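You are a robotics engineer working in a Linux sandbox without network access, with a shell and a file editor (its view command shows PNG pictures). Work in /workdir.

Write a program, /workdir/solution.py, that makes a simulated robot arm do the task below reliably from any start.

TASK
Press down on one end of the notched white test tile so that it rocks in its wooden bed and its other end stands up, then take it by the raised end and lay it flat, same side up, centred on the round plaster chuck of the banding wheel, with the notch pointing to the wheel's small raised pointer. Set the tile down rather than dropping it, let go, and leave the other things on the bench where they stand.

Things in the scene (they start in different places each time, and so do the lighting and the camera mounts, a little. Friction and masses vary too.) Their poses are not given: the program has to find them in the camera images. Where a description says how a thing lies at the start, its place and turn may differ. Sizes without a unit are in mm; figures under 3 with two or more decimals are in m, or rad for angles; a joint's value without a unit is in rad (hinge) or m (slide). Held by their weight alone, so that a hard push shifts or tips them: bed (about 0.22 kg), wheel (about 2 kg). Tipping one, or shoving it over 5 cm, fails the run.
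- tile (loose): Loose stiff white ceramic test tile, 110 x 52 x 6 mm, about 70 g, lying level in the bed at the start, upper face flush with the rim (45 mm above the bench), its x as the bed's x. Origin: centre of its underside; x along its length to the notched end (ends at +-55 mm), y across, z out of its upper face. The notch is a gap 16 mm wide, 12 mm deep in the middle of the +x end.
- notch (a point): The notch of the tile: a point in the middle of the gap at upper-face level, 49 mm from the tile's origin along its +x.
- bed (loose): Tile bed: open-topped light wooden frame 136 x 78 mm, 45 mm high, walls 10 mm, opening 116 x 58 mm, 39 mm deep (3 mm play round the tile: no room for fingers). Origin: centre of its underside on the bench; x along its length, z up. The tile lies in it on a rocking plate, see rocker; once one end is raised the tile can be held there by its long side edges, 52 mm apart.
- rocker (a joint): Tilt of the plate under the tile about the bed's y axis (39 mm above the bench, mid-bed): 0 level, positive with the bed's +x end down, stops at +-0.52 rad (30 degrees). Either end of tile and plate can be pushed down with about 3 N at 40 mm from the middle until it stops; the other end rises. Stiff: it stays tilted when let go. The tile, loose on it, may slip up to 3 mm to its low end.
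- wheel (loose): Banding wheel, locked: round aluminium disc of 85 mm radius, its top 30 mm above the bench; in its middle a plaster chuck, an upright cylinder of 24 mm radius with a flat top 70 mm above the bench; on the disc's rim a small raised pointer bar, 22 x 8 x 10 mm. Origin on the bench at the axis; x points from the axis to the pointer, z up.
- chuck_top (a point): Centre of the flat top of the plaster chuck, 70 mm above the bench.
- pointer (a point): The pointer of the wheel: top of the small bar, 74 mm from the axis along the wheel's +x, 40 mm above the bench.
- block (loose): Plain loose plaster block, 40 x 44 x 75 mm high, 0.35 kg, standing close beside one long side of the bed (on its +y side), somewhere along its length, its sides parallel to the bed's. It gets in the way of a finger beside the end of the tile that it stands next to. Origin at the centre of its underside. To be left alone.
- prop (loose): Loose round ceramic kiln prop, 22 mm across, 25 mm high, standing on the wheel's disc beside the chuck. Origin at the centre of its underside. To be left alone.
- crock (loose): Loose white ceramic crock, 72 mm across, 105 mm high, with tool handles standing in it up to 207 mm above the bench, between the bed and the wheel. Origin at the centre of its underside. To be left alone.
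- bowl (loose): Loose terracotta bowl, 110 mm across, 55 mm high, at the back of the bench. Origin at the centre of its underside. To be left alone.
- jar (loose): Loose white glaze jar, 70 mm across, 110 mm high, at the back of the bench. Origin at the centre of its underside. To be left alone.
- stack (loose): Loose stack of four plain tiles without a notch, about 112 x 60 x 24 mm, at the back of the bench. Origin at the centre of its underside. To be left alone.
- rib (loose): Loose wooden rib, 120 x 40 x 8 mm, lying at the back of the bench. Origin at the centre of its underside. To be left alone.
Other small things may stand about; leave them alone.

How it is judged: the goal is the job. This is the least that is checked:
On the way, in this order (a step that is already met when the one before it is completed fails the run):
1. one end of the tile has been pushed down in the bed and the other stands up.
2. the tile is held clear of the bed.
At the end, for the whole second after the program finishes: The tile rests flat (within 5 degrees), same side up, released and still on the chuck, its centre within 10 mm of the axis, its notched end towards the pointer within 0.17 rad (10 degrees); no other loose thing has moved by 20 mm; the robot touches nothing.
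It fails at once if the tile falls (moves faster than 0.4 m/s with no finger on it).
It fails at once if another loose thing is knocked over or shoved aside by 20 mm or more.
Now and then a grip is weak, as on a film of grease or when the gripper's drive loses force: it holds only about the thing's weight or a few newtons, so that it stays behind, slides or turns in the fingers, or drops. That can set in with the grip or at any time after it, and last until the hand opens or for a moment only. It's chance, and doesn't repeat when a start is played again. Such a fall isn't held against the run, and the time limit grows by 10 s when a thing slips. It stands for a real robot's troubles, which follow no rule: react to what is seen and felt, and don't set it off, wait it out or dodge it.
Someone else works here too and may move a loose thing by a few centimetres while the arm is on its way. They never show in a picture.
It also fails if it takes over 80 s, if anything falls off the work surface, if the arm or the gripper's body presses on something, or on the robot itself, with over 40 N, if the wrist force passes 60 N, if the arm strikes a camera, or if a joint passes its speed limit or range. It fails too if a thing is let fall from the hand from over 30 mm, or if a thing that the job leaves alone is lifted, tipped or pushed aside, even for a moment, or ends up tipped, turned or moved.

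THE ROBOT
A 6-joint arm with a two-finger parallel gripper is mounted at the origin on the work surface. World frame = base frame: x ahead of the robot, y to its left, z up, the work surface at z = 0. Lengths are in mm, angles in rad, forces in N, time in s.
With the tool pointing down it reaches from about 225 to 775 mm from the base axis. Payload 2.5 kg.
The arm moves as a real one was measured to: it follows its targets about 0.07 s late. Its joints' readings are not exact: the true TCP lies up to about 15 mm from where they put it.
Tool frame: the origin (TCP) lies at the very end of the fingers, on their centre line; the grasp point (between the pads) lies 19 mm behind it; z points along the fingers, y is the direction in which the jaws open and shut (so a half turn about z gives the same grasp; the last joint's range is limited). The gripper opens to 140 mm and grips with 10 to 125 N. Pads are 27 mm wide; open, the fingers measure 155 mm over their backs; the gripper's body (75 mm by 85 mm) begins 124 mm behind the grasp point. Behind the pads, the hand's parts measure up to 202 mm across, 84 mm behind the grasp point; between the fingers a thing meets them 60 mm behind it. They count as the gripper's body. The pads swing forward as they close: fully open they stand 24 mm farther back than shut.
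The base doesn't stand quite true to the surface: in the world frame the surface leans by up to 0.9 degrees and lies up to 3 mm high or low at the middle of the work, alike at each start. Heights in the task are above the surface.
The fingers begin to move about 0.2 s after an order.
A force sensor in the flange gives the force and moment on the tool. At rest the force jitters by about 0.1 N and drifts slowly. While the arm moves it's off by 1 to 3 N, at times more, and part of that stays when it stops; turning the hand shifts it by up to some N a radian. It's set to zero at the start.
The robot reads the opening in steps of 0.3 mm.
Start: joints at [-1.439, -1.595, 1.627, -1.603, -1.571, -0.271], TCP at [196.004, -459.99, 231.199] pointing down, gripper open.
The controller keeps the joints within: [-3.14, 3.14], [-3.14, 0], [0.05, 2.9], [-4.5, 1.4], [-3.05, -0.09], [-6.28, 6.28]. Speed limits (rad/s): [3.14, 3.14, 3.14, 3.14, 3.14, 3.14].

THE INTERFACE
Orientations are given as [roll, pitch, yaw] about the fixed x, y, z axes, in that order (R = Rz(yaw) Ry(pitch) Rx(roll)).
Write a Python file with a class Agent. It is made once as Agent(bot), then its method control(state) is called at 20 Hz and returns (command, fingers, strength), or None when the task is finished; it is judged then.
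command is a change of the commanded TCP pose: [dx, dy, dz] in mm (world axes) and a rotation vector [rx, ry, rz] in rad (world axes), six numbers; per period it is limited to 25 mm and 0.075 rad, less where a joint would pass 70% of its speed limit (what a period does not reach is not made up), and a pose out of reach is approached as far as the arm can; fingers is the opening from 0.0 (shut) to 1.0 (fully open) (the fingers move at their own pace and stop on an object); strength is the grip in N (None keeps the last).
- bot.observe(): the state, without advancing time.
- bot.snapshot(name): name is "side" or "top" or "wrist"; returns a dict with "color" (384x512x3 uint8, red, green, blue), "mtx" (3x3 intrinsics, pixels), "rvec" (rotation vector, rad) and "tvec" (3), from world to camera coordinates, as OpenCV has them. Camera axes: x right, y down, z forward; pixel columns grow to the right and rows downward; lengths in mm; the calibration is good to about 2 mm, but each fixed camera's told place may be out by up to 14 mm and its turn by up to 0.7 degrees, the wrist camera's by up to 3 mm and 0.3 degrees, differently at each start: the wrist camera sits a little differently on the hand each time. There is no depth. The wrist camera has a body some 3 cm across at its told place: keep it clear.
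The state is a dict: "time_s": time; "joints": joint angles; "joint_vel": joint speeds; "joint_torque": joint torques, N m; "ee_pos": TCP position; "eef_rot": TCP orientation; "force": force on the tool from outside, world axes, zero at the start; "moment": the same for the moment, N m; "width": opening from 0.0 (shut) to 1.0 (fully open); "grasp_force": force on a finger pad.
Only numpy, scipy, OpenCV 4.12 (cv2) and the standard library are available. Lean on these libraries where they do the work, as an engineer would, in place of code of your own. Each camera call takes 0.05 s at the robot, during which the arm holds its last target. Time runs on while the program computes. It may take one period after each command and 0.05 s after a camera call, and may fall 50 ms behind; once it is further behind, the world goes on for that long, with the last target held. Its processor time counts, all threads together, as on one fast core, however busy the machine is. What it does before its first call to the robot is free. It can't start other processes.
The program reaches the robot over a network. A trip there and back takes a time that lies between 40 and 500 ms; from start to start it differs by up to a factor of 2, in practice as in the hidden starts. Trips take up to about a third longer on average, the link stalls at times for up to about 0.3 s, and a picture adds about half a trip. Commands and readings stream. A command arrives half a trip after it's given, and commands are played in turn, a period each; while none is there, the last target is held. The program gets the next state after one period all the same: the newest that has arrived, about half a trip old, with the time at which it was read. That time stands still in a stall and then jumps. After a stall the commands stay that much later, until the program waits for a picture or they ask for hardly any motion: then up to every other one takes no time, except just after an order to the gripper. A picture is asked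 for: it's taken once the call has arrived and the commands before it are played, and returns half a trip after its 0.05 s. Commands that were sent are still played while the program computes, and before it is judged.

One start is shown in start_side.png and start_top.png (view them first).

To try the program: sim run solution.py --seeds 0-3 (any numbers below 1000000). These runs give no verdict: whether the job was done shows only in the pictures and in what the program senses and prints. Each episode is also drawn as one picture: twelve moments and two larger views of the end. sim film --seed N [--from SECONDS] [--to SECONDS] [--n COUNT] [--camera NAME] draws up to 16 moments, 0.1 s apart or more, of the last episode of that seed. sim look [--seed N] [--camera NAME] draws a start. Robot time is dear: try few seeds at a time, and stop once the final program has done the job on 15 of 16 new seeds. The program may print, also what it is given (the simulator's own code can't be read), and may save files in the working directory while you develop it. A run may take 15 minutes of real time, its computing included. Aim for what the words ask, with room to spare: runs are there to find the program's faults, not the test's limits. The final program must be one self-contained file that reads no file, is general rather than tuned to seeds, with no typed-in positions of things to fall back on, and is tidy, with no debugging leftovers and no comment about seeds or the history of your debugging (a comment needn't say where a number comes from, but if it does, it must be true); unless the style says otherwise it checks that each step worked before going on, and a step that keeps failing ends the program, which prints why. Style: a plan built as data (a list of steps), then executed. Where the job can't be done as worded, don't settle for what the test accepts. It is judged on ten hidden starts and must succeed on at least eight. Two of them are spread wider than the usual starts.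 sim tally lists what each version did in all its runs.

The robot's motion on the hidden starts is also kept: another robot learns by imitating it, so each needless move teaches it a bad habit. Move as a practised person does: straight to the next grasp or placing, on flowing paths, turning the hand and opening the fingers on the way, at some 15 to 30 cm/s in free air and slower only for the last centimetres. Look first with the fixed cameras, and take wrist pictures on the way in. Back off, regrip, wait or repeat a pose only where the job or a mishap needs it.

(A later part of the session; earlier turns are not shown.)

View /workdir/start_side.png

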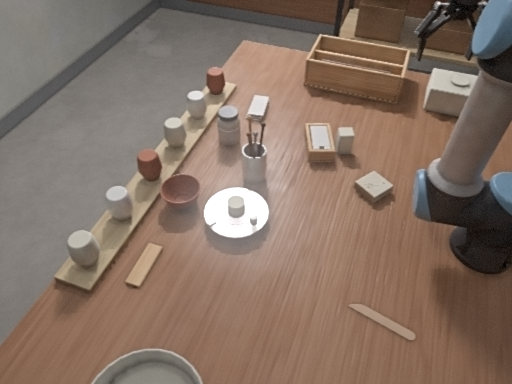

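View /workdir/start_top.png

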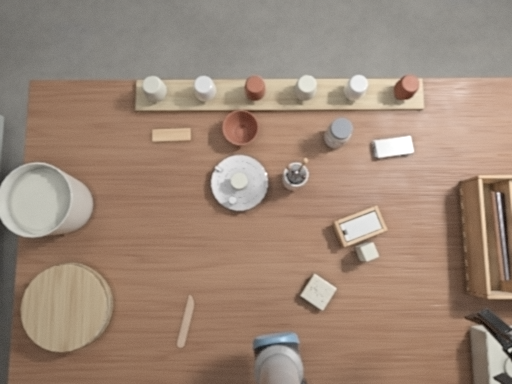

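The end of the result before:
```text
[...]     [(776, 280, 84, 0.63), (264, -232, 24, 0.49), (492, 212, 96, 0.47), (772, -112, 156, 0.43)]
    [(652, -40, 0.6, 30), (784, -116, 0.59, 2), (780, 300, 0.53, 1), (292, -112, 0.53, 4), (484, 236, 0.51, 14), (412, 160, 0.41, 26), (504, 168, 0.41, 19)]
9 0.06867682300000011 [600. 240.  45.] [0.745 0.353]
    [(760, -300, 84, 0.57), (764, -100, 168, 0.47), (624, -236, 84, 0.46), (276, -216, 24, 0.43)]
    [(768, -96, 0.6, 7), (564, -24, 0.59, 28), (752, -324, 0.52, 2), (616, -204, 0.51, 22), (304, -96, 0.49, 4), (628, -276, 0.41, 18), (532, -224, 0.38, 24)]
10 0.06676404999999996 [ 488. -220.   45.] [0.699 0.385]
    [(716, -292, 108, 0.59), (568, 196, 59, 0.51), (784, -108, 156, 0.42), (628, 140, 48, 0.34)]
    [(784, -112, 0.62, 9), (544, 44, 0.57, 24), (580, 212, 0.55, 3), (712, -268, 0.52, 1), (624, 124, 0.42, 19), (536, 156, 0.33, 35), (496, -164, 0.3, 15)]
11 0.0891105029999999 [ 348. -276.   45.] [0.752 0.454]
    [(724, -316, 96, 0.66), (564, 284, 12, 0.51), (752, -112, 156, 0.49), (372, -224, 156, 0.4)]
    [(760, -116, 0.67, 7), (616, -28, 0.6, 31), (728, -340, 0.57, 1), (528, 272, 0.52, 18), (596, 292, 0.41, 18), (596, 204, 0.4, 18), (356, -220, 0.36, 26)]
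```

```bash
cd /workdir/dev; cat > vis.py <<'E'
import cv2
import numpy as np
from scipy.spatial.transform import Rotation

RED, BLUE = np.array([1.0, 0, 0]), np.array([0, 0, 1.0])

def frame(pose):
    x, y, z, yaw, pitch, roll = pose
    T = np.eye(4)
    T[:3, :3] = Rotation.from_euler("ZYX", [yaw, pitch, roll]).as_matrix()
    T[:3, 3] = x, y, z
    return T

def apply(T, points):
    return np.asarray(points) @ T[:3, :3].T + T[:3, 3]

class View:
    def __init__(self, shot):
        self.image = shot["color"].astype(np.float32)
        self.mtx = np.asarray(shot["mtx"], float)
        self.extrinsic = np.eye(4)
        self.extrinsic[:3, :3] = cv2.Rodrigues(np.asarray(shot["rvec"], float))[0]
        self.extrinsic[:3, 3] = np.ravel(shot["tvec"])

    def project(self, points):
        q = apply(self.extrinsic, points) @ self.mtx.T
        return q[..., :2] / np.maximum(q[..., 2:], 1.0)

    def pixels(self, uv):
        grid = uv.astype(np.float32).reshape(-1, uv.shape[-2], 2)
        colors = cv2.remap(self.image, grid, None, cv2.INTER_LINEAR, borderMode=cv2.BORDER_REPLICATE)
        return colors.reshape(*uv.shape[:-1], 3)

    def colors(self, points):
        return self.pixels(self.project(points))

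def edge(a,b,out,step=3.0):
    a,b=np.array(a,float),np.array(b,float)
    n=max(int(np.linalg.norm(b-a)/step),1)
    p=a+np.linspace(0,1,n+1)[:,None]*(b-a)
    return np.stack([p,p+(b-a)/np.linalg.norm(b-a),p+out],1)

def fit(view,model,pose,spread,feature,reaches):
    """model: (N,3,3) point, point along, point outside. feature falls going outward"""
    pose0=np.array(pose,float); pose=pose0.copy(); spread=np.array(spread,float)
    for reach in reaches:
        uv=view.project(apply(frame(pose),model))
        at=uv[:,0]; t=uv[:,1]-at; t/=np.linalg.norm(t,axis=1)[:,None]
        n=t[:,::-1]*[1,-1]; n*=np.sign(((uv[:,2]-at)*n).sum(1))[:,None]
        off=np.arange(-reach-1.5,reach+1.51,0.5)
        line=at[:,None]+off[:,None]*n[:,None]
        prof=feature(sum(view.pixels(line+k*t[:,None]) for k in (-1,0,1))/3)
        drop=prof[:,:-4]-prof[:,4:]; off=off[2:-2]
        k=(drop*(1-0.5*(off/reach)**2))[:,1:-1].argmax(1)+1; i=np.arange(len(k))
        a,b,c=drop[i,k-1],drop[i,k],drop[i,k+1]
        d=off[k]+0.5*np.clip(0.5*(a-c)/np.minimum(a-2*b+c,-1e-6),-1,1)
        ok=b>8
        tgt=at+d[:,None]*n
        def res(p): return ((view.project(apply(frame(p),model[:,0]))-tgt)*n).sum(1)
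        r=res(pose)
        J=np.stack([(res(pose+1e-3*s*e)-r)/1e-3 for s,e in zip(spread,np.eye(6))],1)
        z0=(pose-pose0)/spread; dz=np.zeros(6)
        for sc in (reach/2,reach/4,reach/6,reach/6):
            sc=max(sc,0.4)
            w=ok/(1+((r+J@dz)/sc)**2)**2/ 1.0
            dz=np.linalg.solve(J.T@(w[:,None]*J)+np.eye(6),-J.T@(w*r)-z0)
        pose=pose+dz*spread; r=r+J@dz
    return pose,ok&(abs(r)<1),r,tgt
E
cat > t1.py <<'E'
from util import *; from vis import *
from scipy.spatial.transform import Rotation as Ro
def model():
    m=[]
    for s in (1,-1):
        m+=[edge((-9,70*s,-24),(9,70*s,-24),(0,-s,0),1),edge((-13.5,70*s,-29),(-13.5,70*s,-54),(-1,0,0),1.5),edge((13.5,77.5*s,-30),(13.5,77.5*s,-60),(0,s,0),1.5)]
    return m
m=model(); ids=np.concatenate([[i]*len(e) for i,e in enumerate(m)]); M=np.concatenate(m)
out=[];ims=[]
for s in range(12):
    d=load(s); v=View(d['wrist']); st=d['state']
    T=frame([*st['ee_pos'],*st['eef_rot'][::-1]]); v.extrinsic=v.extrinsic@T
    p,ok,r,tgt=fit(v,M,np.zeros(6),[3,3,3,.003,.003,.003],lambda c:-c[...,0],(6,3,2))
    e=np.array([np.median(r[ids==i]) for i in range(6)]); print(s,p,ok.mean().round(2),e); out.append(np.r_[p,e])
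    im=cv2.resize(d['wrist']['color'][205:290,120:430,::-1],None,fx=5,fy=5,interpolation=cv2.INTER_CUBIC)
    for q in v.project(apply(frame(p),M[:,0])): cv2.circle(im,tuple(int(x) for x in (q-[120,205]+.5)*5),1,(0,255,0),-1)
    ims.append(im)
print(np.mean(out,0),np.std(out,0)); cv2.imwrite('../pics/a.png',np.vstack(ims[:3]))
E
python3 t1.py
```

View /workdir/pics/a.png

```text
0 [-0.498  1.747 -3.359 -0.001  0.     0.001] 0.63 [ 0.017  0.046 -0.486  0.042 -0.068  2.506]
1 [ 0.173 -1.061 -3.535 -0.001 -0.     0.   ] 0.63 [ 0.008  0.034  1.991  0.35  -0.026  1.998]
2 [-1.1    1.791 -2.202  0.001  0.    -0.001] 0.63 [ 0.067 -0.038 -0.594 -0.094  0.094  1.999]
3 [-2.204  1.103 -4.028  0.001  0.    -0.001] 0.7 [ 0.08   2.5    0.088 -0.066  2.013 -0.054]
4 [-1.545  1.23  -0.397  0.    -0.    -0.   ] 0.7 [ 0.     2.492  0.004 -0.053  1.979 -0.01 ]
5 [-0.066  1.425 -2.711  0.002 -0.    -0.001] 0.65 [ 0.063  2.506  0.129 -0.569  2.007 -0.177]
6 [-2.192  2.097 -5.338  0.001 -0.    -0.   ] 0.7 [ 0.08   1.98   0.075 -0.007  2.008 -0.031]
7 [ 0.942  0.482 -3.574 -0.    -0.     0.   ] 0.63 [ 0.019  0.008 -1.266  0.038  0.003  2.005]
8 [ 0.167  0.275 -3.316  0.002  0.    -0.002] 0.63 [ 0.142 -0.149 -1.097 -0.09   0.221  1.961]
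9 [-2.029  2.25  -3.643  0.002  0.    -0.001] 0.7 [ 0.155  2.51   0.089 -0.262  2.007 -0.158]
10 [-0.541 -0.877 -1.126 -0.     0.     0.   ] 0.63 [-0.024  0.033  2.501  0.002 -0.031  2.013]
11 [-1.276  2.377 -1.88   0.001  0.    -0.001] 0.66 [ 0.07  -0.033  2.529 -0.068  0.117  2.07 ]
[-0.847  1.07  -2.926  0.001  0.    -0.001  0.056  0.991  0.33  -0.065  0.86   1.177] [0.995 1.103 1.29  0.001 0.    0.001 0.053 1.198 1.25  0.203 0.968 1.077]
```

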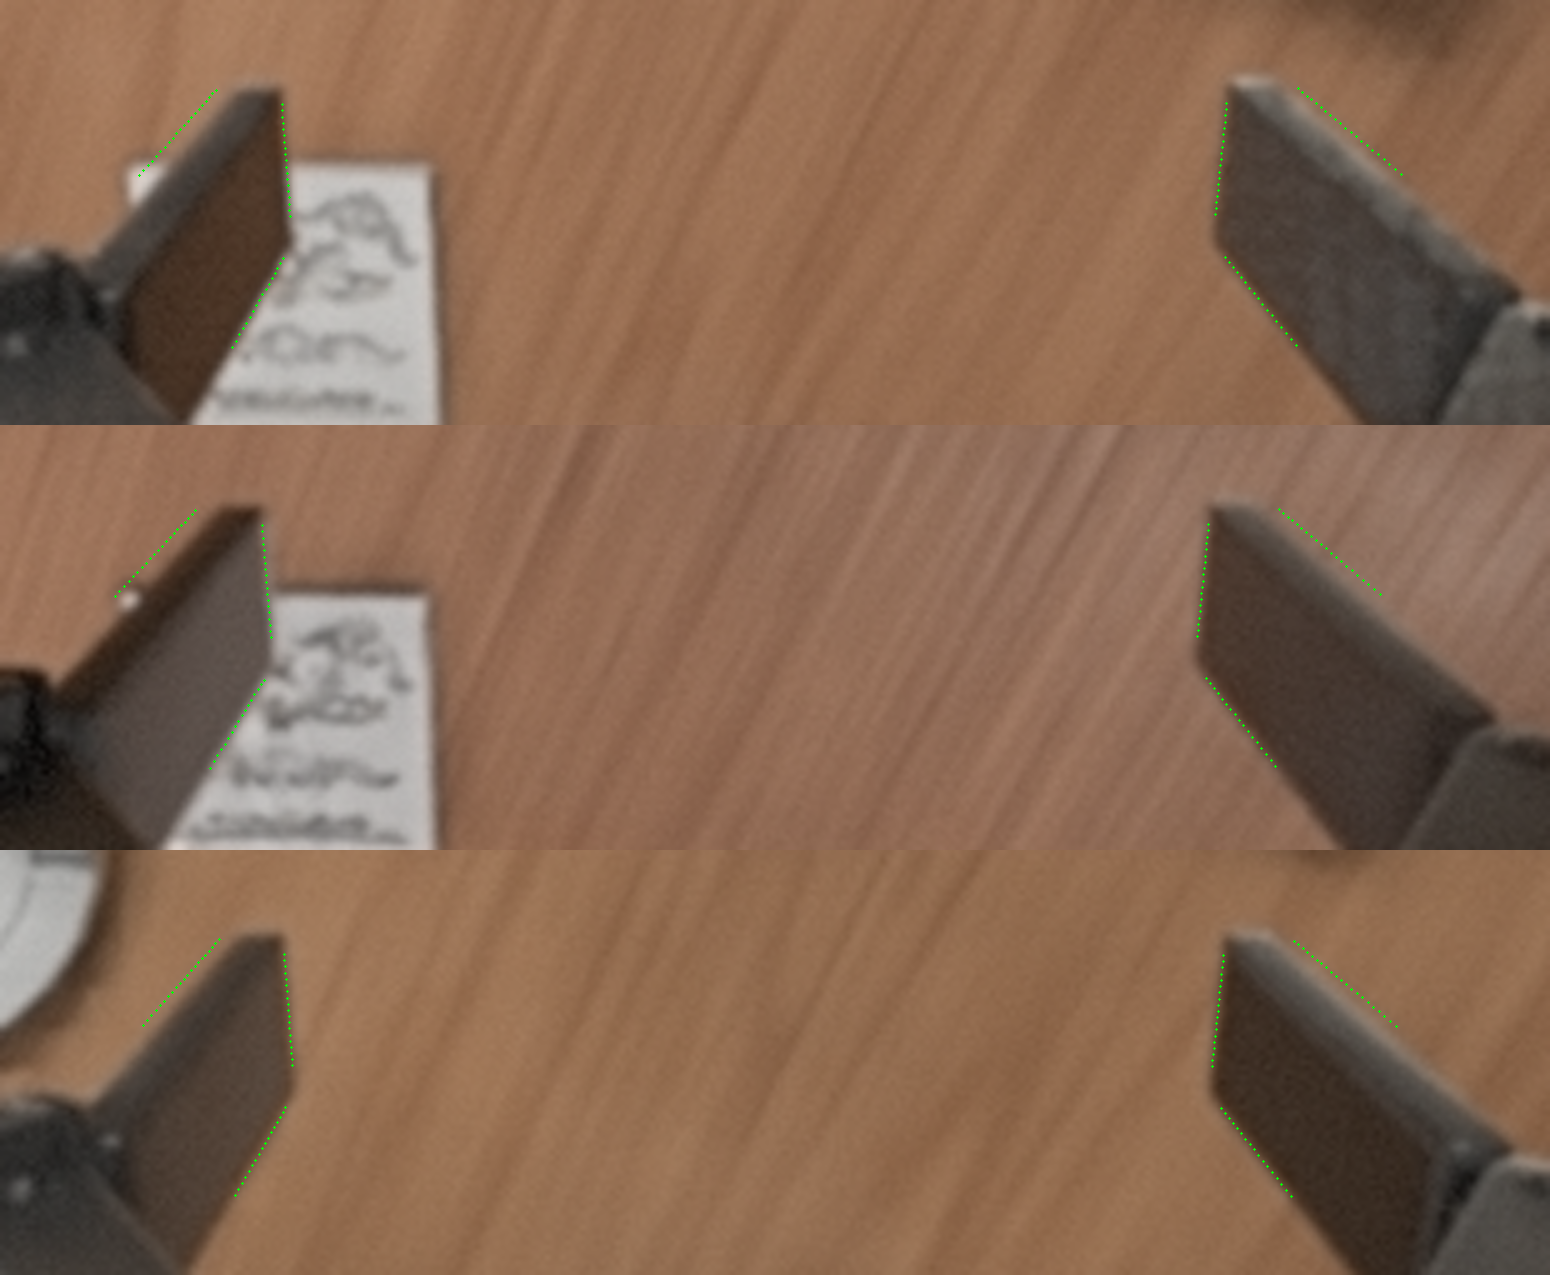

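```bash
cd /workdir/dev; cat > explore_body.py <<'E'
import pickle
PERIOD=0.05
FLIP=np.diag([1.,-1,-1,1])
def wrap(a): return (a+np.pi)%(2*np.pi)-np.pi
def pose_of(T,yaw=0.):
    p=np.r_[T[:3,3],Rotation.from_matrix(T[:3,:3]).as_euler("ZYX")]; p[3]=yaw+wrap(p[3]-yaw); return p
def hand_frame(st): return frame([*st['ee_pos'],*st['eef_rot'][::-1]])@FLIP
def lum(c): return c.mean(-1)
def white(c): return np.clip(1-(c[...,0]-c[...,2])/(lum(c)+1)/0.55,0,1)
def blue(c): return c[...,2]
def patch(x0,x1,y0,y1,z,step=3):
    X,Y=np.meshgrid(np.arange(x0,x1+.01,step),np.arange(y0,y1+.01,step)); return np.c_[X.ravel(),Y.ravel(),np.full(X.size,z)]
TILE=np.concatenate([edge((-52,26*s,6),(52,26*s,6),(0,s,0)) for s in(1,-1)]+[edge((55*e,11*s,6),(55*e,23*s,6),(e,0,0),1.5) for s in(1,-1) for e in (1,-1)])
PADS=np.concatenate([e for s in(1,-1) for e in(edge((-9,71*s,24),(9,71*s,24),(0,-s,0),1),edge((-13.5,71*s,29),(-13.5,71*s,54),(-1,0,0),1.5))])
def timed(points,blend=40,speed=260,end_speed=40,slow=10):
    P=np.array(points,float); W=np.array([1,1,1,200,200,200.]); P=P*W
    c=[P[0]]; t=np.linspace(0,1,25)[:,None]
    for a,b,d in zip(P,P[1:],P[2:]):
        la,ld=np.linalg.norm(a-b),np.linalg.norm(d-b)
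        i,o=b+(a-b)*min(blend/la,.5),b+(d-b)*min(blend/ld,.5)
        c+=list((1-t)**2*i+2*t*(1-t)*b+t*t*o)
    c=np.array(c+[P[-1]]); s=np.r_[0,np.cumsum(np.linalg.norm(np.diff(c,axis=0),axis=1))]
    g=np.linspace(0,s[-1],max(int(s[-1]*2),4)); c=np.stack([np.interp(g,s,k) for k in c.T],1); ds=g[1]
    v=np.minimum(speed,np.sqrt(2*700*np.minimum(g,g[-1]-g)))
    v=np.minimum(v,end_speed+8*np.maximum(g[-1]-g-slow,0))
    T=np.r_[0,np.cumsum(2*ds/(v[1:]+v[:-1]))]; tt=np.linspace(0,T[-1],int(np.ceil(T[-1]/PERIOD))+1)[1:]
    return np.stack([np.interp(tt,T,k) for k in c.T],1)/W
class Agent:
    def __init__(s,bot):
        s.bot=bot; s.g=s.run(); s.log=[]; s.shots={}; s.fing=1.; s.tag=''
    def control(s,st):
        s.st=st
        r=next(s.g,None)
        s.log.append((s.tag,st,s.pose.copy()))
        if r is None: pickle.dump((s.log,s.shots),open('/workdir/data/run_%s.pkl'%s.key,'wb'))
        return r
    def go(s,p):
        d=np.r_[p[:3]-s.pose[:3],Rotation.from_matrix(frame(p)[:3,:3]@frame(s.pose)[:3,:3].T).as_rotvec()]; s.pose=np.array(p); return d,s.fing,40
    def move(s,pts,**k):
        for p in timed([s.pose]+pts,**k): yield s.go(p)
    def wait(s,t):
        for _ in range(int(t/PERIOD)): yield s.go(s.pose)
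    def shot(s,name,cam='wrist'):
        d=s.bot.snapshot(cam); s.shots[name]=(d,s.bot.observe(),s.pose.copy()); v=View(d)
        if cam=='wrist' and hasattr(s,'mount'):
            H=np.linalg.inv(v.extrinsic)@s.told; v.extrinsic=s.mount@np.linalg.inv(H); print(name,'pose err',(pose_of(H,s.pose[3])-s.pose).round(3))
        return v
    def run(s):
        np.set_printoptions(precision=3,suppress=True,linewidth=150)
        H=hand_frame(s.st); s.pose=pose_of(H)
        top=s.shot('top','top'); s.key='%d'%(abs(top.extrinsic[0,3])*1000); print('key',s.key)
        w=s.shot('w0'); s.told=w.extrinsic@H; w.extrinsic=s.told
        p,ok,_,_=fit(w,PADS,np.zeros(6),[3,3,3,1e-4,1e-4,1e-4],lambda c:-c[...,0],(6,3,2)); print('mount',p,ok.mean()); s.mount=s.told@frame(p)
        import sys; sys.path.insert(0,'/workdir/dev'); import coarse
        wheel,_,cands,_=coarse.survey(coarse.View(s.shots['top'][0]))
        best=[]
        for c,a,_ in cands:
            p,ok,_,_=fit(top,TILE,[c[0],c[1],39,a,0,0],[10,10,.1,.2,1e-4,1e-4],blue,(4,2,2))
            for f in(0,np.pi):
                q=p+[0,0,0,f,0,0]; L=lambda *a:lum(top.colors(apply(frame(q),patch(*a)))).mean()
                best.append((ok.mean()*(1-L(46,52,-3,3,6)/L(-52,-46,-3,3,6)),q))
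        sc,bed=max(best,key=lambda b:b[0]); 
        Wt=lambda *a:white(top.colors(apply(frame(bed),patch(*a)))).mean()
        e=1 if Wt(20,60,50,80,36)>Wt(-60,-20,50,80,36) else -1
        print('bed',sc,bed,e,'wheel',wheel)
        bed[3]=s.pose[3]+wrap(bed[3]+(0 if e>0 else np.pi)-s.pose[3])
        at=lambda x,z,lean=0:np.r_[apply(frame(bed),[x,0,z-39]),bed[3],lean,0]
        look=at(-20,135); via=look.copy(); via[2]=260
        s.fing=0; s.tag='go'
        yield from s.move([via,look],blend=100,end_speed=260)
        v=s.shot('p1')
        cs=[]
        for dx in np.arange(-40,41,4):
            for dy in np.arange(-40,41,4):
                c=blue(v.colors(apply(frame(bed+[dx,dy,0,0,0,0]),np.r_[TILE[:,0]-3*(TILE[:,2]-TILE[:,0]),TILE[:,0]+4*(TILE[:,2]-TILE[:,0])]))); cs.append((c[:len(TILE)].mean()-c[len(TILE):].mean(),dx,dy))
        _,dx,dy=max(cs)
        p,ok,_,_=fit(v,TILE,bed+[dx,dy,0,0,0,0],[10,10,10,.1,.01,.01],blue,(10,5,3,2)); print('p1',p,ok.mean(),p-bed)
        bed=p; bed[4:]=0; s.tag='press'
        yield from s.move([at(39,65),at(39,31)],blend=40,end_speed=25,slow=20)
        yield from s.wait(.5); s.tag='up'
        yield from s.move([at(39,90)],end_speed=260); s.fing=78/140
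        yield from s.move([at(-26,110,.26)],end_speed=260)
        yield from s.wait(.4)
        v=s.shot('p2')
        p,ok,_,_=fit(v,TILE,bed+[0,0,0,0,.5,0],[3,3,3,.05,.2,.01],blue,(8,5,3,2)); print('p2',p,ok.mean(),p-bed)
        tile=p; tile[5]=0
        g=np.r_[apply(frame(tile),[-40,0,-7]),tile[3],.26,0]; s.tag='down'
        yield from s.move([g]); s.fing=0; s.tag='close'
        yield from s.wait(1.2); s.shot('p2b'); s.tag='carry'
        up=g+[0,0,200,0,0,0]; yaw=g[3]
        o=lambda x,y,z:np.r_[apply(frame([*wheel[:2],0,yaw,0,0]),[x,y,z]),yaw,-.26,0]
        yield from s.move([up,o(-120,0,260)],blend=80,end_speed=260); s.shot('p3')
        yield from s.move([o(-40,0,220)],end_speed=260); s.shot('p4')
        yield from s.move([o(-40,0,110)],end_speed=260); s.shot('p5')
E
cat vis.py explore_body.py > explore.py
cat > run.sh <<'E'
#!/bin/bash
# usage: run.sh program seeds
cd /workdir; sim run $1 --seeds $2 > dev/last.log; cat dev/last.log
python3 - <<'P'
import re,os
t=open('/workdir/dev/last.log').read()
for b in re.split(r'(?m)^seed ',t)[1:]:
    s=int(b.split(':')[0]); m=re.search(r'key (\d+)',b)
    if m and os.path.exists(f'/workdir/data/run_{m[1]}.pkl'):
        if os.path.exists(f'/workdir/data/r{s}.pkl'): os.rename(f'/workdir/data/r{s}.pkl',f'/workdir/data/old{s}_{int(os.path.getmtime(f"/workdir/data/r{s}.pkl"))}.pkl')
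        os.rename(f'/workdir/data/run_{m[1]}.pkl',f'/workdir/data/r{s}.pkl')
P
E
chmod +x run.sh; ./run.sh dev/explore.py 0-1
```

```text
seed 0: ran (18.17 s, 0.07 s of it while the program computed)
  peaks (forces smoothed over 0.04 s; joint_speed as a share of its limit): {'wrist_N': 5.42, 'joint_speed': 0.3}
  printed:
    key 51573
    mount [-1.831 -1.947  0.585  0.    -0.     0.   ] 1.0
    bed 0.5166956186294556 [521.152 307.573  38.999   3.24    0.     -0.   ] -1 wheel [ 592. -292.   45.]
    p1 pose err [-0.255 -0.101  1.332 -0.     0.001 -0.   ]
    p1 [515.485 305.698  50.297   0.108  -0.     -0.001] 0.9528301886792453 [-5.667 -1.874 11.298  0.009 -0.    -0.001]
    p2 pose err [-0.001 -0.012 -0.    -0.     0.    -0.   ]
    p2 [521.484 306.28   46.599   0.095   0.437  -0.   ] 0.8113207547169812 [ 6.     0.581 -3.698 -0.014  0.437 -0.   ]
    p2b pose err [-0.049  0.012 -0.022  0.     0.     0.   ]
    p3 pose err [-0.111  1.459 -0.119 -0.001  0.002  0.   ]
    p4 pose err [-1.387  0.016  0.483  0.     0.     0.   ]
    p5 pose err [-0.063  0.049  1.555 -0.     0.     0.   ]
seed 1: ran (16.37 s, 0.09 s of it while the program computed)
  peaks (forces smoothed over 0.04 s; joint_speed as a share of its limit): {'wrist_N': 6.15, 'joint_speed': 0.68}
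  printed:
    key 79839
    mount [-1.221  0.896  0.655  0.    -0.     0.   ] 0.9722222222222222
    bed 0.22899365425109863 [ 491.784 -156.866   38.999    2.812   -0.      -0.   ] 1 wheel [584. 324.  45.]
    p1 pose err [-0.246  0.145  1.377 -0.    -0.001 -0.   ]
    p1 [ 504.21  -179.427   53.306   -3.468    0.001    0.   ] 0.8207547169811321 [ 12.425 -22.562  14.307   0.003   0.001   0.   ]
    p2 pose err [-0.008  0.002 -0.001  0.    -0.    -0.   ]
    p2 [ 507.186 -180.373   53.351   -3.462    0.504    0.   ] 0.7641509433962265 [ 2.976 -0.946  0.045  0.006  0.504  0.   ]
    p2b pose err [ 0.081 -0.021  0.071  0.     0.    -0.   ]
    p3 pose err [-16.137 -14.889  -9.065   0.      0.023  -0.009]
    p4 pose err [-15.338 -14.046  -8.305   0.      0.022  -0.01 ]
    p5 pose err [-16.664 -13.811  -7.847  -0.      0.022  -0.009]
seed 0 drawn, picture: /workdir/pics/film_18_0.png
seed 1 drawn, picture: /workdir/pics/film_18_1.png
2 run
Traceback (most recent call last):
  File "<stdin>", line 4, in <module>
ValueError: invalid literal for int() with base 10: '0 drawn, picture'
```

```bash
cd /workdir/dev; sed -i 's/    s=int(b.split/    if "drawn" in b[:20]: continue\n    s=int(b.split/' run.sh; ls ../data; cat >> util.py <<'E'
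def run(s): return pickle.load(open(f'/workdir/data/r{s}.pkl','rb'))
E
python3 - <<'E'
from util import *
r=[]
for s in (0,1):
    log,sh=run(s)
    r+=[np.hstack([sh[n][0]['color'][...,::-1] for n in ns]) for ns in(('p1','p2','p2b'),('p3','p4','p5'))]
    for tag,st,p in log:
        if s==0 and tag in('press','close','down') or s==1 and tag=='press': print(tag,round(st['time_s'],2),st['ee_pos'],round(p[2],1),st['force'],st['moment'],round(st['width']*140,1),round(st['grasp_force'],1))
cv2.imwrite('../pics/a.png',np.vstack(r))
E
```

View /workdir/pics/a.png

View /workdir/pics/film_18_1.png

```text
r0.pkl
r1.pkl
s000.pkl
s001.pkl
s002.pkl
s003.pkl
s004.pkl
s005.pkl
s006.pkl
s007.pkl
s008.pkl
s009.pkl
s010.pkl
s011.pkl
press 4.59 [501.029 305.547 150.178] 134.4 [-4.711 -2.316 -1.712] [-0.044  0.145  0.049] 0.0 0.0
press 4.88 [501.193 305.565 134.883] 132.5 [-5.363 -2.331 -0.051] [-0.043  0.151  0.043] 0.0 0.0
press 4.95 [501.252 305.593 134.966] 129.3 [-5.11  -2.056 -0.226] [-0.043  0.144  0.041] 0.0 0.0
press 5.0 [501.266 305.59  134.992] 124.8 [-5.609 -2.246  0.06 ] [-0.056  0.172  0.046] 0.0 0.0
press 5.05 [501.582 305.593 134.753] 119.1 [-5.897 -2.594  0.341] [-0.066  0.206  0.05 ] 0.0 0.0
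press 5.1 [502.615 305.748 133.812] 112.1 [-5.922 -2.183 -0.202] [-0.03   0.151  0.056] 0.0 0.0
press 5.14 [503.982 305.884 132.222] 103.8 [-6.978 -2.92  -0.744] [-0.054  0.223  0.047] 0.0 0.0
press 5.18 [506.219 306.1   129.919] 94.1 [-6.354 -3.529  0.541] [-0.052  0.266  0.051] 0.0 0.0
press 5.25 [511.528 306.567 124.177] 84.1 [-6.099 -4.364  0.971] [-0.055  0.223  0.053] 0.0 0.0
press 5.3 [516.848 307.011 118.308] 76.5 [-4.81  -2.511 -0.216] [-0.043  0.206  0.045] 0.0 0.0
press 5.35 [523.343 307.528 111.165] 71.1 [-5.461 -2.144  2.064] [-0.049  0.217  0.05 ] 0.0 0.0
press 5.39 [529.505 308.039 104.165] 67.3 [-6.166 -1.543 -0.161] [-0.045  0.185  0.044] 0.0 0.0
press 5.45 [538.513 308.717  93.049] 64.7 [-5.558 -2.136  0.882] [-0.026  0.1    0.055] 0.0 0.0
press 5.49 [543.943 309.053  85.034] 62.9 [-4.381 -3.254  0.018] [-0.053 -0.012  0.049] 0.0 0.0
press 5.54 [548.446 309.294  76.972] 61.6 [-4.37  -2.271 -0.749] [-0.05  -0.002  0.057] 0.0 0.0
press 5.59 [551.114 309.457  71.149] 60.4 [-5.926 -1.847 -0.513] [-0.05   0.063  0.054] 0.0 0.0
press 5.65 [552.791 309.627  66.753] 59.1 [-5.674 -2.271  0.058] [-0.049  0.114  0.063] 0.0 0.0
press 5.7 [553.493 309.73   64.235] 57.9 [-5.252 -2.57  -0.302] [-0.056  0.115  0.043] 0.0 0.0
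press 5.74 [553.817 309.786  62.785] 56.7 [-4.527 -2.541  0.488] [-0.042  0.116  0.052] 0.0 0.0
press 5.79 [554.054 309.851  61.474] 55.4 [-4.926 -2.822  0.49 ] [-0.03   0.133  0.048] 0.0 0.0
press 5.83 [554.172 309.88   60.5  ] 54.2 [-5.084 -2.243 -0.283] [-0.029  0.143  0.046] 0.0 0.0
press 5.89 [554.261 309.911  59.144] 52.9 [-5.226 -2.783  0.382] [-0.038  0.132  0.04 ] 0.0 0.0
press 5.94 [554.258 309.903  57.902] 51.7 [-4.727 -2.493 -0.074] [-0.059  0.135  0.038] 0.0 0.0
press 6.0 [554.261 309.911  56.483] 50.5 [-4.404 -1.86   0.526] [-0.036  0.142  0.04 ] 0.0 0.0
press 6.05 [554.255 309.91   55.237] 49.2 [-5.374 -2.282  0.236] [-0.035  0.139  0.041] 0.0 0.0
press 6.1 [554.283 309.925  54.028] 48.0 [-5.145 -1.542  2.587] [-0.095  0.193  0.047] 0.0 1.3
press 6.15 [554.426 309.932  53.007] 46.7 [-5.271 -2.581  4.961] [-0.207  0.324  0.057] 0.0 2.4
press 6.2 [554.581 309.946  51.96 ] 45.5 [-4.548 -2.698  5.46 ] [-0.192  0.087  0.049] 0.0 2.6
press 6.25 [554.703 309.958  50.819] 44.3 [-4.553 -2.767  5.29 ] [-0.164 -0.097  0.054] 0.0 2.6
press 6.3 [554.801 309.977  49.671] 43.0 [-4.235 -2.776  5.291] [-0.13  -0.236  0.059] 0.0 2.7
press 6.35 [554.853 309.977  48.46 ] 42.3 [-3.558 -2.299  5.78 ] [-0.114 -0.316  0.049] 0.0 2.7
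press 6.39 [554.867 309.97   47.451] 42.3 [-3.444 -2.928  5.335] [-0.127 -0.313  0.054] 0.0 2.7
press 6.45 [554.853 309.965  45.981] 42.3 [-4.05  -2.312  5.217] [-0.139 -0.204  0.052] 0.0 2.6
press 6.5 [554.781 309.971  44.71 ] 42.3 [-4.884 -2.616  5.221] [-0.165 -0.035  0.056] 0.0 2.5
press 6.54 [554.734 309.974  43.745] 42.3 [-4.57  -2.664  4.885] [-0.078 -0.11   0.051] 0.0 2.5
press 6.6 [554.684 309.963  42.936] 42.3 [-4.204 -2.498  4.407] [-0.054 -0.141  0.04 ] 0.0 2.3
press 6.65 [554.695 309.975  42.787] 42.3 [-4.231 -2.265  4.136] [-0.038 -0.153  0.052] 0.0 2.2
press 6.69 [554.709 309.955  42.774] 42.3 [-4.266 -2.104  4.397] [-0.039 -0.142  0.05 ] 0.0 2.1
press 6.73 [554.692 309.962  42.759] 42.3 [-3.994 -2.235  4.452] [-0.05  -0.133  0.049] 0.0 2.0
press 6.8 [554.714 309.973  42.806] 42.3 [-4.223 -1.987  4.487] [-0.05  -0.134  0.046] 0.0 2.0
press 6.85 [554.698 309.98   42.799] 42.3 [-3.956 -2.193  4.308] [-0.046 -0.142  0.05 ] 0.0 2.0
down 8.6 [489.648 302.877 121.297] 120.4 [-4.993 -2.235  0.972] [ 0.019 -0.354  0.066] 78.1 0.0
down 8.9 [489.647 302.895 121.32 ] 117.9 [-5.239 -2.239  0.641] [ 0.02  -0.355  0.06 ] 78.1 0.0
down 8.94 [489.653 302.881 121.318] 113.6 [-4.662 -2.371  0.714] [ 0.012 -0.354  0.064] 78.1 0.0
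down 8.99 [489.674 302.887 121.316] 107.6 [-5.035 -2.155  0.962] [ 0.016 -0.347  0.066] 78.1 0.0
down 9.04 [489.667 302.898 121.071] 99.9 [-5.148 -2.358  1.38 ] [ 0.006 -0.334  0.071] 78.1 0.0
down 9.09 [489.555 302.924 119.824] 90.4 [-5.617 -2.545  1.893] [ 0.018 -0.342  0.065] 78.1 0.0
down 9.14 [489.366 302.937 117.527] 81.2 [-4.497 -2.026  2.563] [ 0.016 -0.34   0.064] 78.1 0.0
down 9.2 [488.909 302.959 112.658] 75.0 [-4.826 -3.073  1.697] [ 0.023 -0.327  0.063] 78.1 0.0
down 9.25 [488.237 302.922 106.441] 70.8 [-4.895 -2.377  2.307] [ 0.015 -0.336  0.058] 78.1 0.0
down 9.29 [487.547 302.898  99.955] 67.9 [-4.03  -2.612  1.064] [ 0.021 -0.356  0.064] 78.1 0.0
down 9.35 [486.257 302.804  89.367] 65.9 [-4.184 -2.385  0.633] [ 0.023 -0.387  0.058] 78.1 0.0
down 9.38 [485.416 302.696  83.494] 63.9 [-5.329 -2.496 -0.006] [ 0.017 -0.373  0.066] 78.1 0.0
down 9.44 [484.252 302.564  75.469] 61.9 [-5.79  -1.713  1.151] [ 0.024 -0.354  0.064] 78.1 0.0
down 9.45 [484.134 302.557  74.576] 60.0 [-5.085 -2.217  0.583] [ 0.016 -0.371  0.054] 78.1 0.0
down 9.55 [483.435 302.548  67.781] 58.0 [-5.14  -2.302  0.647] [ 0.009 -0.345  0.068] 78.1 0.0
down 9.58 [483.366 302.553  66.602] 57.2 [-5.286 -2.328  0.535] [ 0.022 -0.361  0.072] 78.1 0.0
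close 9.63 [483.287 302.576  65.709] 57.2 [-4.878 -2.395  1.526] [ 0.005 -0.316  0.066] 78.1 0.0
close 9.69 [483.3   302.621  64.23 ] 57.2 [-4.7   -2.454  1.405] [-0.007 -0.342  0.071] 78.1 0.0
close 9.74 [483.075 302.599  62.349] 57.2 [-5.456 -2.327  1.171] [ 0.01  -0.344  0.059] 78.1 0.0
close 9.8 [482.801 302.585  60.069] 57.2 [-5.006 -2.076  1.222] [ 0.008 -0.361  0.065] 78.1 0.0
close 9.84 [482.646 302.575  58.617] 57.2 [-4.871 -2.248  1.394] [ 0.018 -0.369  0.059] 78.1 0.0
close 9.9 [482.389 302.525  57.344] 57.2 [-5.616 -2.08   0.729] [ 0.012 -0.35   0.063] 78.1 0.0
close 9.95 [482.364 302.529  57.099] 57.2 [-5.114 -2.377  1.728] [ 0.021 -0.35   0.071] 78.1 0.0
close 10.0 [482.412 302.565  57.13 ] 57.2 [-5.032 -2.634  1.564] [-0.002 -0.349  0.068] 78.1 0.0
close 10.03 [482.445 302.553  57.156] 57.2 [-5.133 -2.405  1.318] [ 0.018 -0.333  0.063] 78.1 0.0
close 10.08 [482.465 302.569  57.175] 57.2 [-5.154 -2.193  1.337] [ 0.012 -0.333  0.069] 70.1 0.0
close 10.14 [482.472 302.567  57.188] 57.2 [-5.565 -2.317  1.562] [ 0.015 -0.348  0.063] 55.7 0.0
close 10.18 [482.495 302.596  57.316] 57.2 [-6.67  -2.994  4.505] [-0.149  0.234  0.094] 49.6 40.3
close 10.23 [482.516 302.594  57.364] 57.2 [-5.954 -2.81   4.225] [-0.057  0.035  0.071] 49.6 40.4
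close 10.29 [482.514 302.606  57.38 ] 57.2 [-5.927 -3.069  4.102] [-0.048  0.033  0.07 ] 49.6 40.4
close 10.35 [482.505 302.613  57.369] 57.2 [-5.87 -2.87  4.07] [-0.055  0.038  0.074] 49.6 40.4
close 10.39 [482.516 302.616  57.363] 57.2 [-5.579 -2.487  3.521] [0.004 0.04  0.11 ] 49.6 40.6
close 10.45 [482.473 302.609  57.303] 57.2 [-5.598 -2.158  0.606] [ 0.059 -0.286  0.078] 51.2 13.5
close 10.49 [482.43  302.595  57.217] 57.2 [-5.577 -2.481  0.76 ] [ 0.077 -0.29   0.074] 51.8 4.1
close 10.54 [482.408 302.6    57.175] 57.2 [-5.296 -2.084  1.005] [ 0.071 -0.282  0.078] 51.8 3.4
close 10.6 [482.414 302.593  57.175] 57.2 [-5.037 -2.03   1.46 ] [ 0.076 -0.288  0.066] 51.8 3.2
close 10.63 [482.421 302.585  57.173] 57.2 [-5.418 -2.268  1.328] [ 0.063 -0.289  0.068] 51.8 3.2
close 10.7 [482.418 302.594  57.166] 57.2 [-5.222 -2.043  0.922] [ 0.072 -0.292  0.07 ] 51.8 3.2
close 10.75 [482.416 302.593  57.16 ] 57.2 [-5.868 -1.917  0.948] [ 0.072 -0.287  0.072] 51.8 3.2
press 3.62 [ 510.496 -163.193  143.953] 134.3 [-4.39   2.669 -1.826] [ 0.027  0.001 -0.001] 0.0 0.0
press 3.87 [ 510.656 -163.318  134.913] 132.4 [-5.033  3.632 -0.371] [ 0.028 -0.01   0.006] 0.0 0.0
press 3.92 [ 510.699 -163.321  134.964] 129.2 [-5.062  3.8    0.08 ] [ 0.026 -0.001  0.002] 0.0 0.0
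press 3.97 [ 510.607 -163.415  134.868] 124.6 [-4.573  3.356  0.066] [ 0.015 -0.032  0.002] 0.0 0.0
press 4.01 [ 510.165 -163.443  134.267] 118.8 [-4.924  3.896  0.155] [ 0.039 -0.068 -0.003] 0.0 0.0
press 4.07 [ 508.634 -163.613  132.249] 111.6 [-3.723  3.961  1.041] [ 0.036 -0.081 -0.004] 0.0 0.0
press 4.11 [ 506.666 -163.781  129.698] 103.2 [-3.132  3.365  0.725] [ 0.033 -0.091 -0.004] 0.0 0.0
press 4.17 [ 502.697 -164.122  124.595] 93.1 [-4.571  3.115  0.853] [ 0.026 -0.071  0.006] 0.0 0.0
press 4.22 [ 498.167 -164.513  118.787] 83.8 [-4.188  2.255  0.888] [ 0.022 -0.078  0.004] 0.0 0.0
press 4.27 [ 493.074 -164.871  112.289] 77.1 [-3.214  2.837  1.304] [ 0.05  -0.085  0.005] 0.0 0.0
press 4.32 [ 487.331 -165.464  104.623] 72.5 [-3.189  2.414  1.251] [ 0.024 -0.08   0.   ] 0.0 0.0
press 4.37 [ 480.775 -165.981   95.252] 69.2 [-4.227  2.225  2.466] [0.021 0.079 0.007] 0.0 0.0
press 4.42 [ 474.98  -166.255   85.959] 67.0 [-5.498  2.153 -0.464] [0.014 0.172 0.018] 0.0 0.0
press 4.47 [ 471.176 -166.436   78.656] 65.4 [-5.668  3.2   -1.239] [0.017 0.143 0.009] 0.0 0.0
press 4.52 [ 469.104 -166.596   73.464] 64.2 [-4.656  3.218 -0.316] [ 0.016  0.082 -0.006] 0.0 0.0
press 4.57 [ 468.044 -166.715   69.852] 63.0 [-4.403  3.146 -0.227] [0.018 0.046 0.003] 0.0 0.0
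press 4.62 [ 467.574 -166.804   67.397] 61.8 [-4.864  2.762  0.217] [0.013 0.029 0.006] 0.0 0.0
press 4.67 [ 467.369 -166.857   65.707] 60.6 [-4.752  2.592 -0.119] [ 0.024  0.014 -0.002] 0.0 0.0
press 4.72 [ 467.328 -166.92    64.443] 59.4 [-4.738  3.112  0.104] [0.029 0.005 0.004] 0.0 0.0
press 4.76 [ 467.289 -166.922   63.417] 58.1 [-4.396  2.711  0.496] [0.04  0.015 0.006] 0.0 0.0
press 4.82 [ 467.258 -166.914   62.014] 56.9 [-4.522  3.425  0.309] [ 0.028  0.008 -0.007] 0.0 0.0
press 4.87 [ 467.255 -166.936   60.815] 55.7 [-4.217  2.816  0.582] [0.022 0.003 0.003] 0.0 0.0
press 4.91 [ 467.258 -166.928   59.8  ] 54.5 [-5.035  2.763  0.349] [0.018 0.013 0.006] 0.0 0.0
press 4.97 [ 467.257 -166.921   58.387] 53.3 [-4.978  2.128  0.173] [0.021 0.01  0.011] 0.0 0.0
press 5.01 [ 467.255 -166.934   57.382] 52.1 [-5.167  2.896  0.45 ] [ 0.022 -0.006  0.018] 0.0 0.0
press 5.07 [ 467.316 -166.995   56.074] 50.9 [-6.178  3.127  6.01 ] [0.214 0.384 0.004] 0.0 2.7
press 5.12 [ 467.394 -167.065   55.005] 49.7 [-6.125  3.711  6.627] [0.24  0.509 0.006] 0.0 2.9
press 5.16 [ 467.406 -167.066   54.041] 48.4 [-6.571  3.349  6.485] [ 0.255  0.6   -0.002] 0.0 2.9
press 5.22 [ 467.364 -167.06    52.619] 47.2 [-6.918  4.237  6.272] [ 0.27   0.735 -0.001] 0.0 3.0
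press 5.27 [ 467.307 -167.052   51.383] 46.0 [-7.224  4.238  5.689] [0.257 0.8   0.007] 0.0 3.0
press 5.32 [ 467.271 -167.046   50.136] 45.3 [-7.304  3.619  6.551] [0.227 0.773 0.011] 0.0 2.9
press 5.36 [ 467.318 -167.076   49.172] 45.3 [-6.952  3.132  5.873] [0.178 0.67  0.016] 0.0 2.9
press 5.41 [ 467.357 -167.089   47.978] 45.3 [-6.677  2.635  5.545] [0.112 0.506 0.01 ] 0.0 2.8
press 5.47 [ 467.422 -167.103   46.642] 45.3 [-6.157  2.985  5.64 ] [0.055 0.304 0.015] 0.0 2.6
press 5.52 [ 467.397 -167.079   45.857] 45.3 [-5.813  2.941  5.353] [0.111 0.335 0.011] 0.0 2.4
press 5.57 [ 467.352 -167.052   45.567] 45.3 [-5.611  3.523  5.306] [0.106 0.33  0.003] 0.0 2.3
press 5.62 [ 467.371 -167.049   45.549] 45.3 [-6.066  3.295  4.979] [0.134 0.381 0.01 ] 0.0 2.3
press 5.67 [ 467.388 -167.071   45.569] 45.3 [-6.43   3.164  5.019] [0.139 0.393 0.01 ] 0.0 2.3
press 5.72 [ 467.381 -167.083   45.563] 45.3 [-6.09   3.415  4.821] [0.135 0.39  0.011] 0.0 2.3
press 5.77 [ 467.384 -167.042   45.563] 45.3 [-6.512  3.431  4.694] [0.143 0.385 0.011] 0.0 2.2
press 5.82 [ 467.38  -167.056   45.557] 45.3 [-6.042  3.345  4.655] [0.135 0.382 0.013] 0.0 2.2
```

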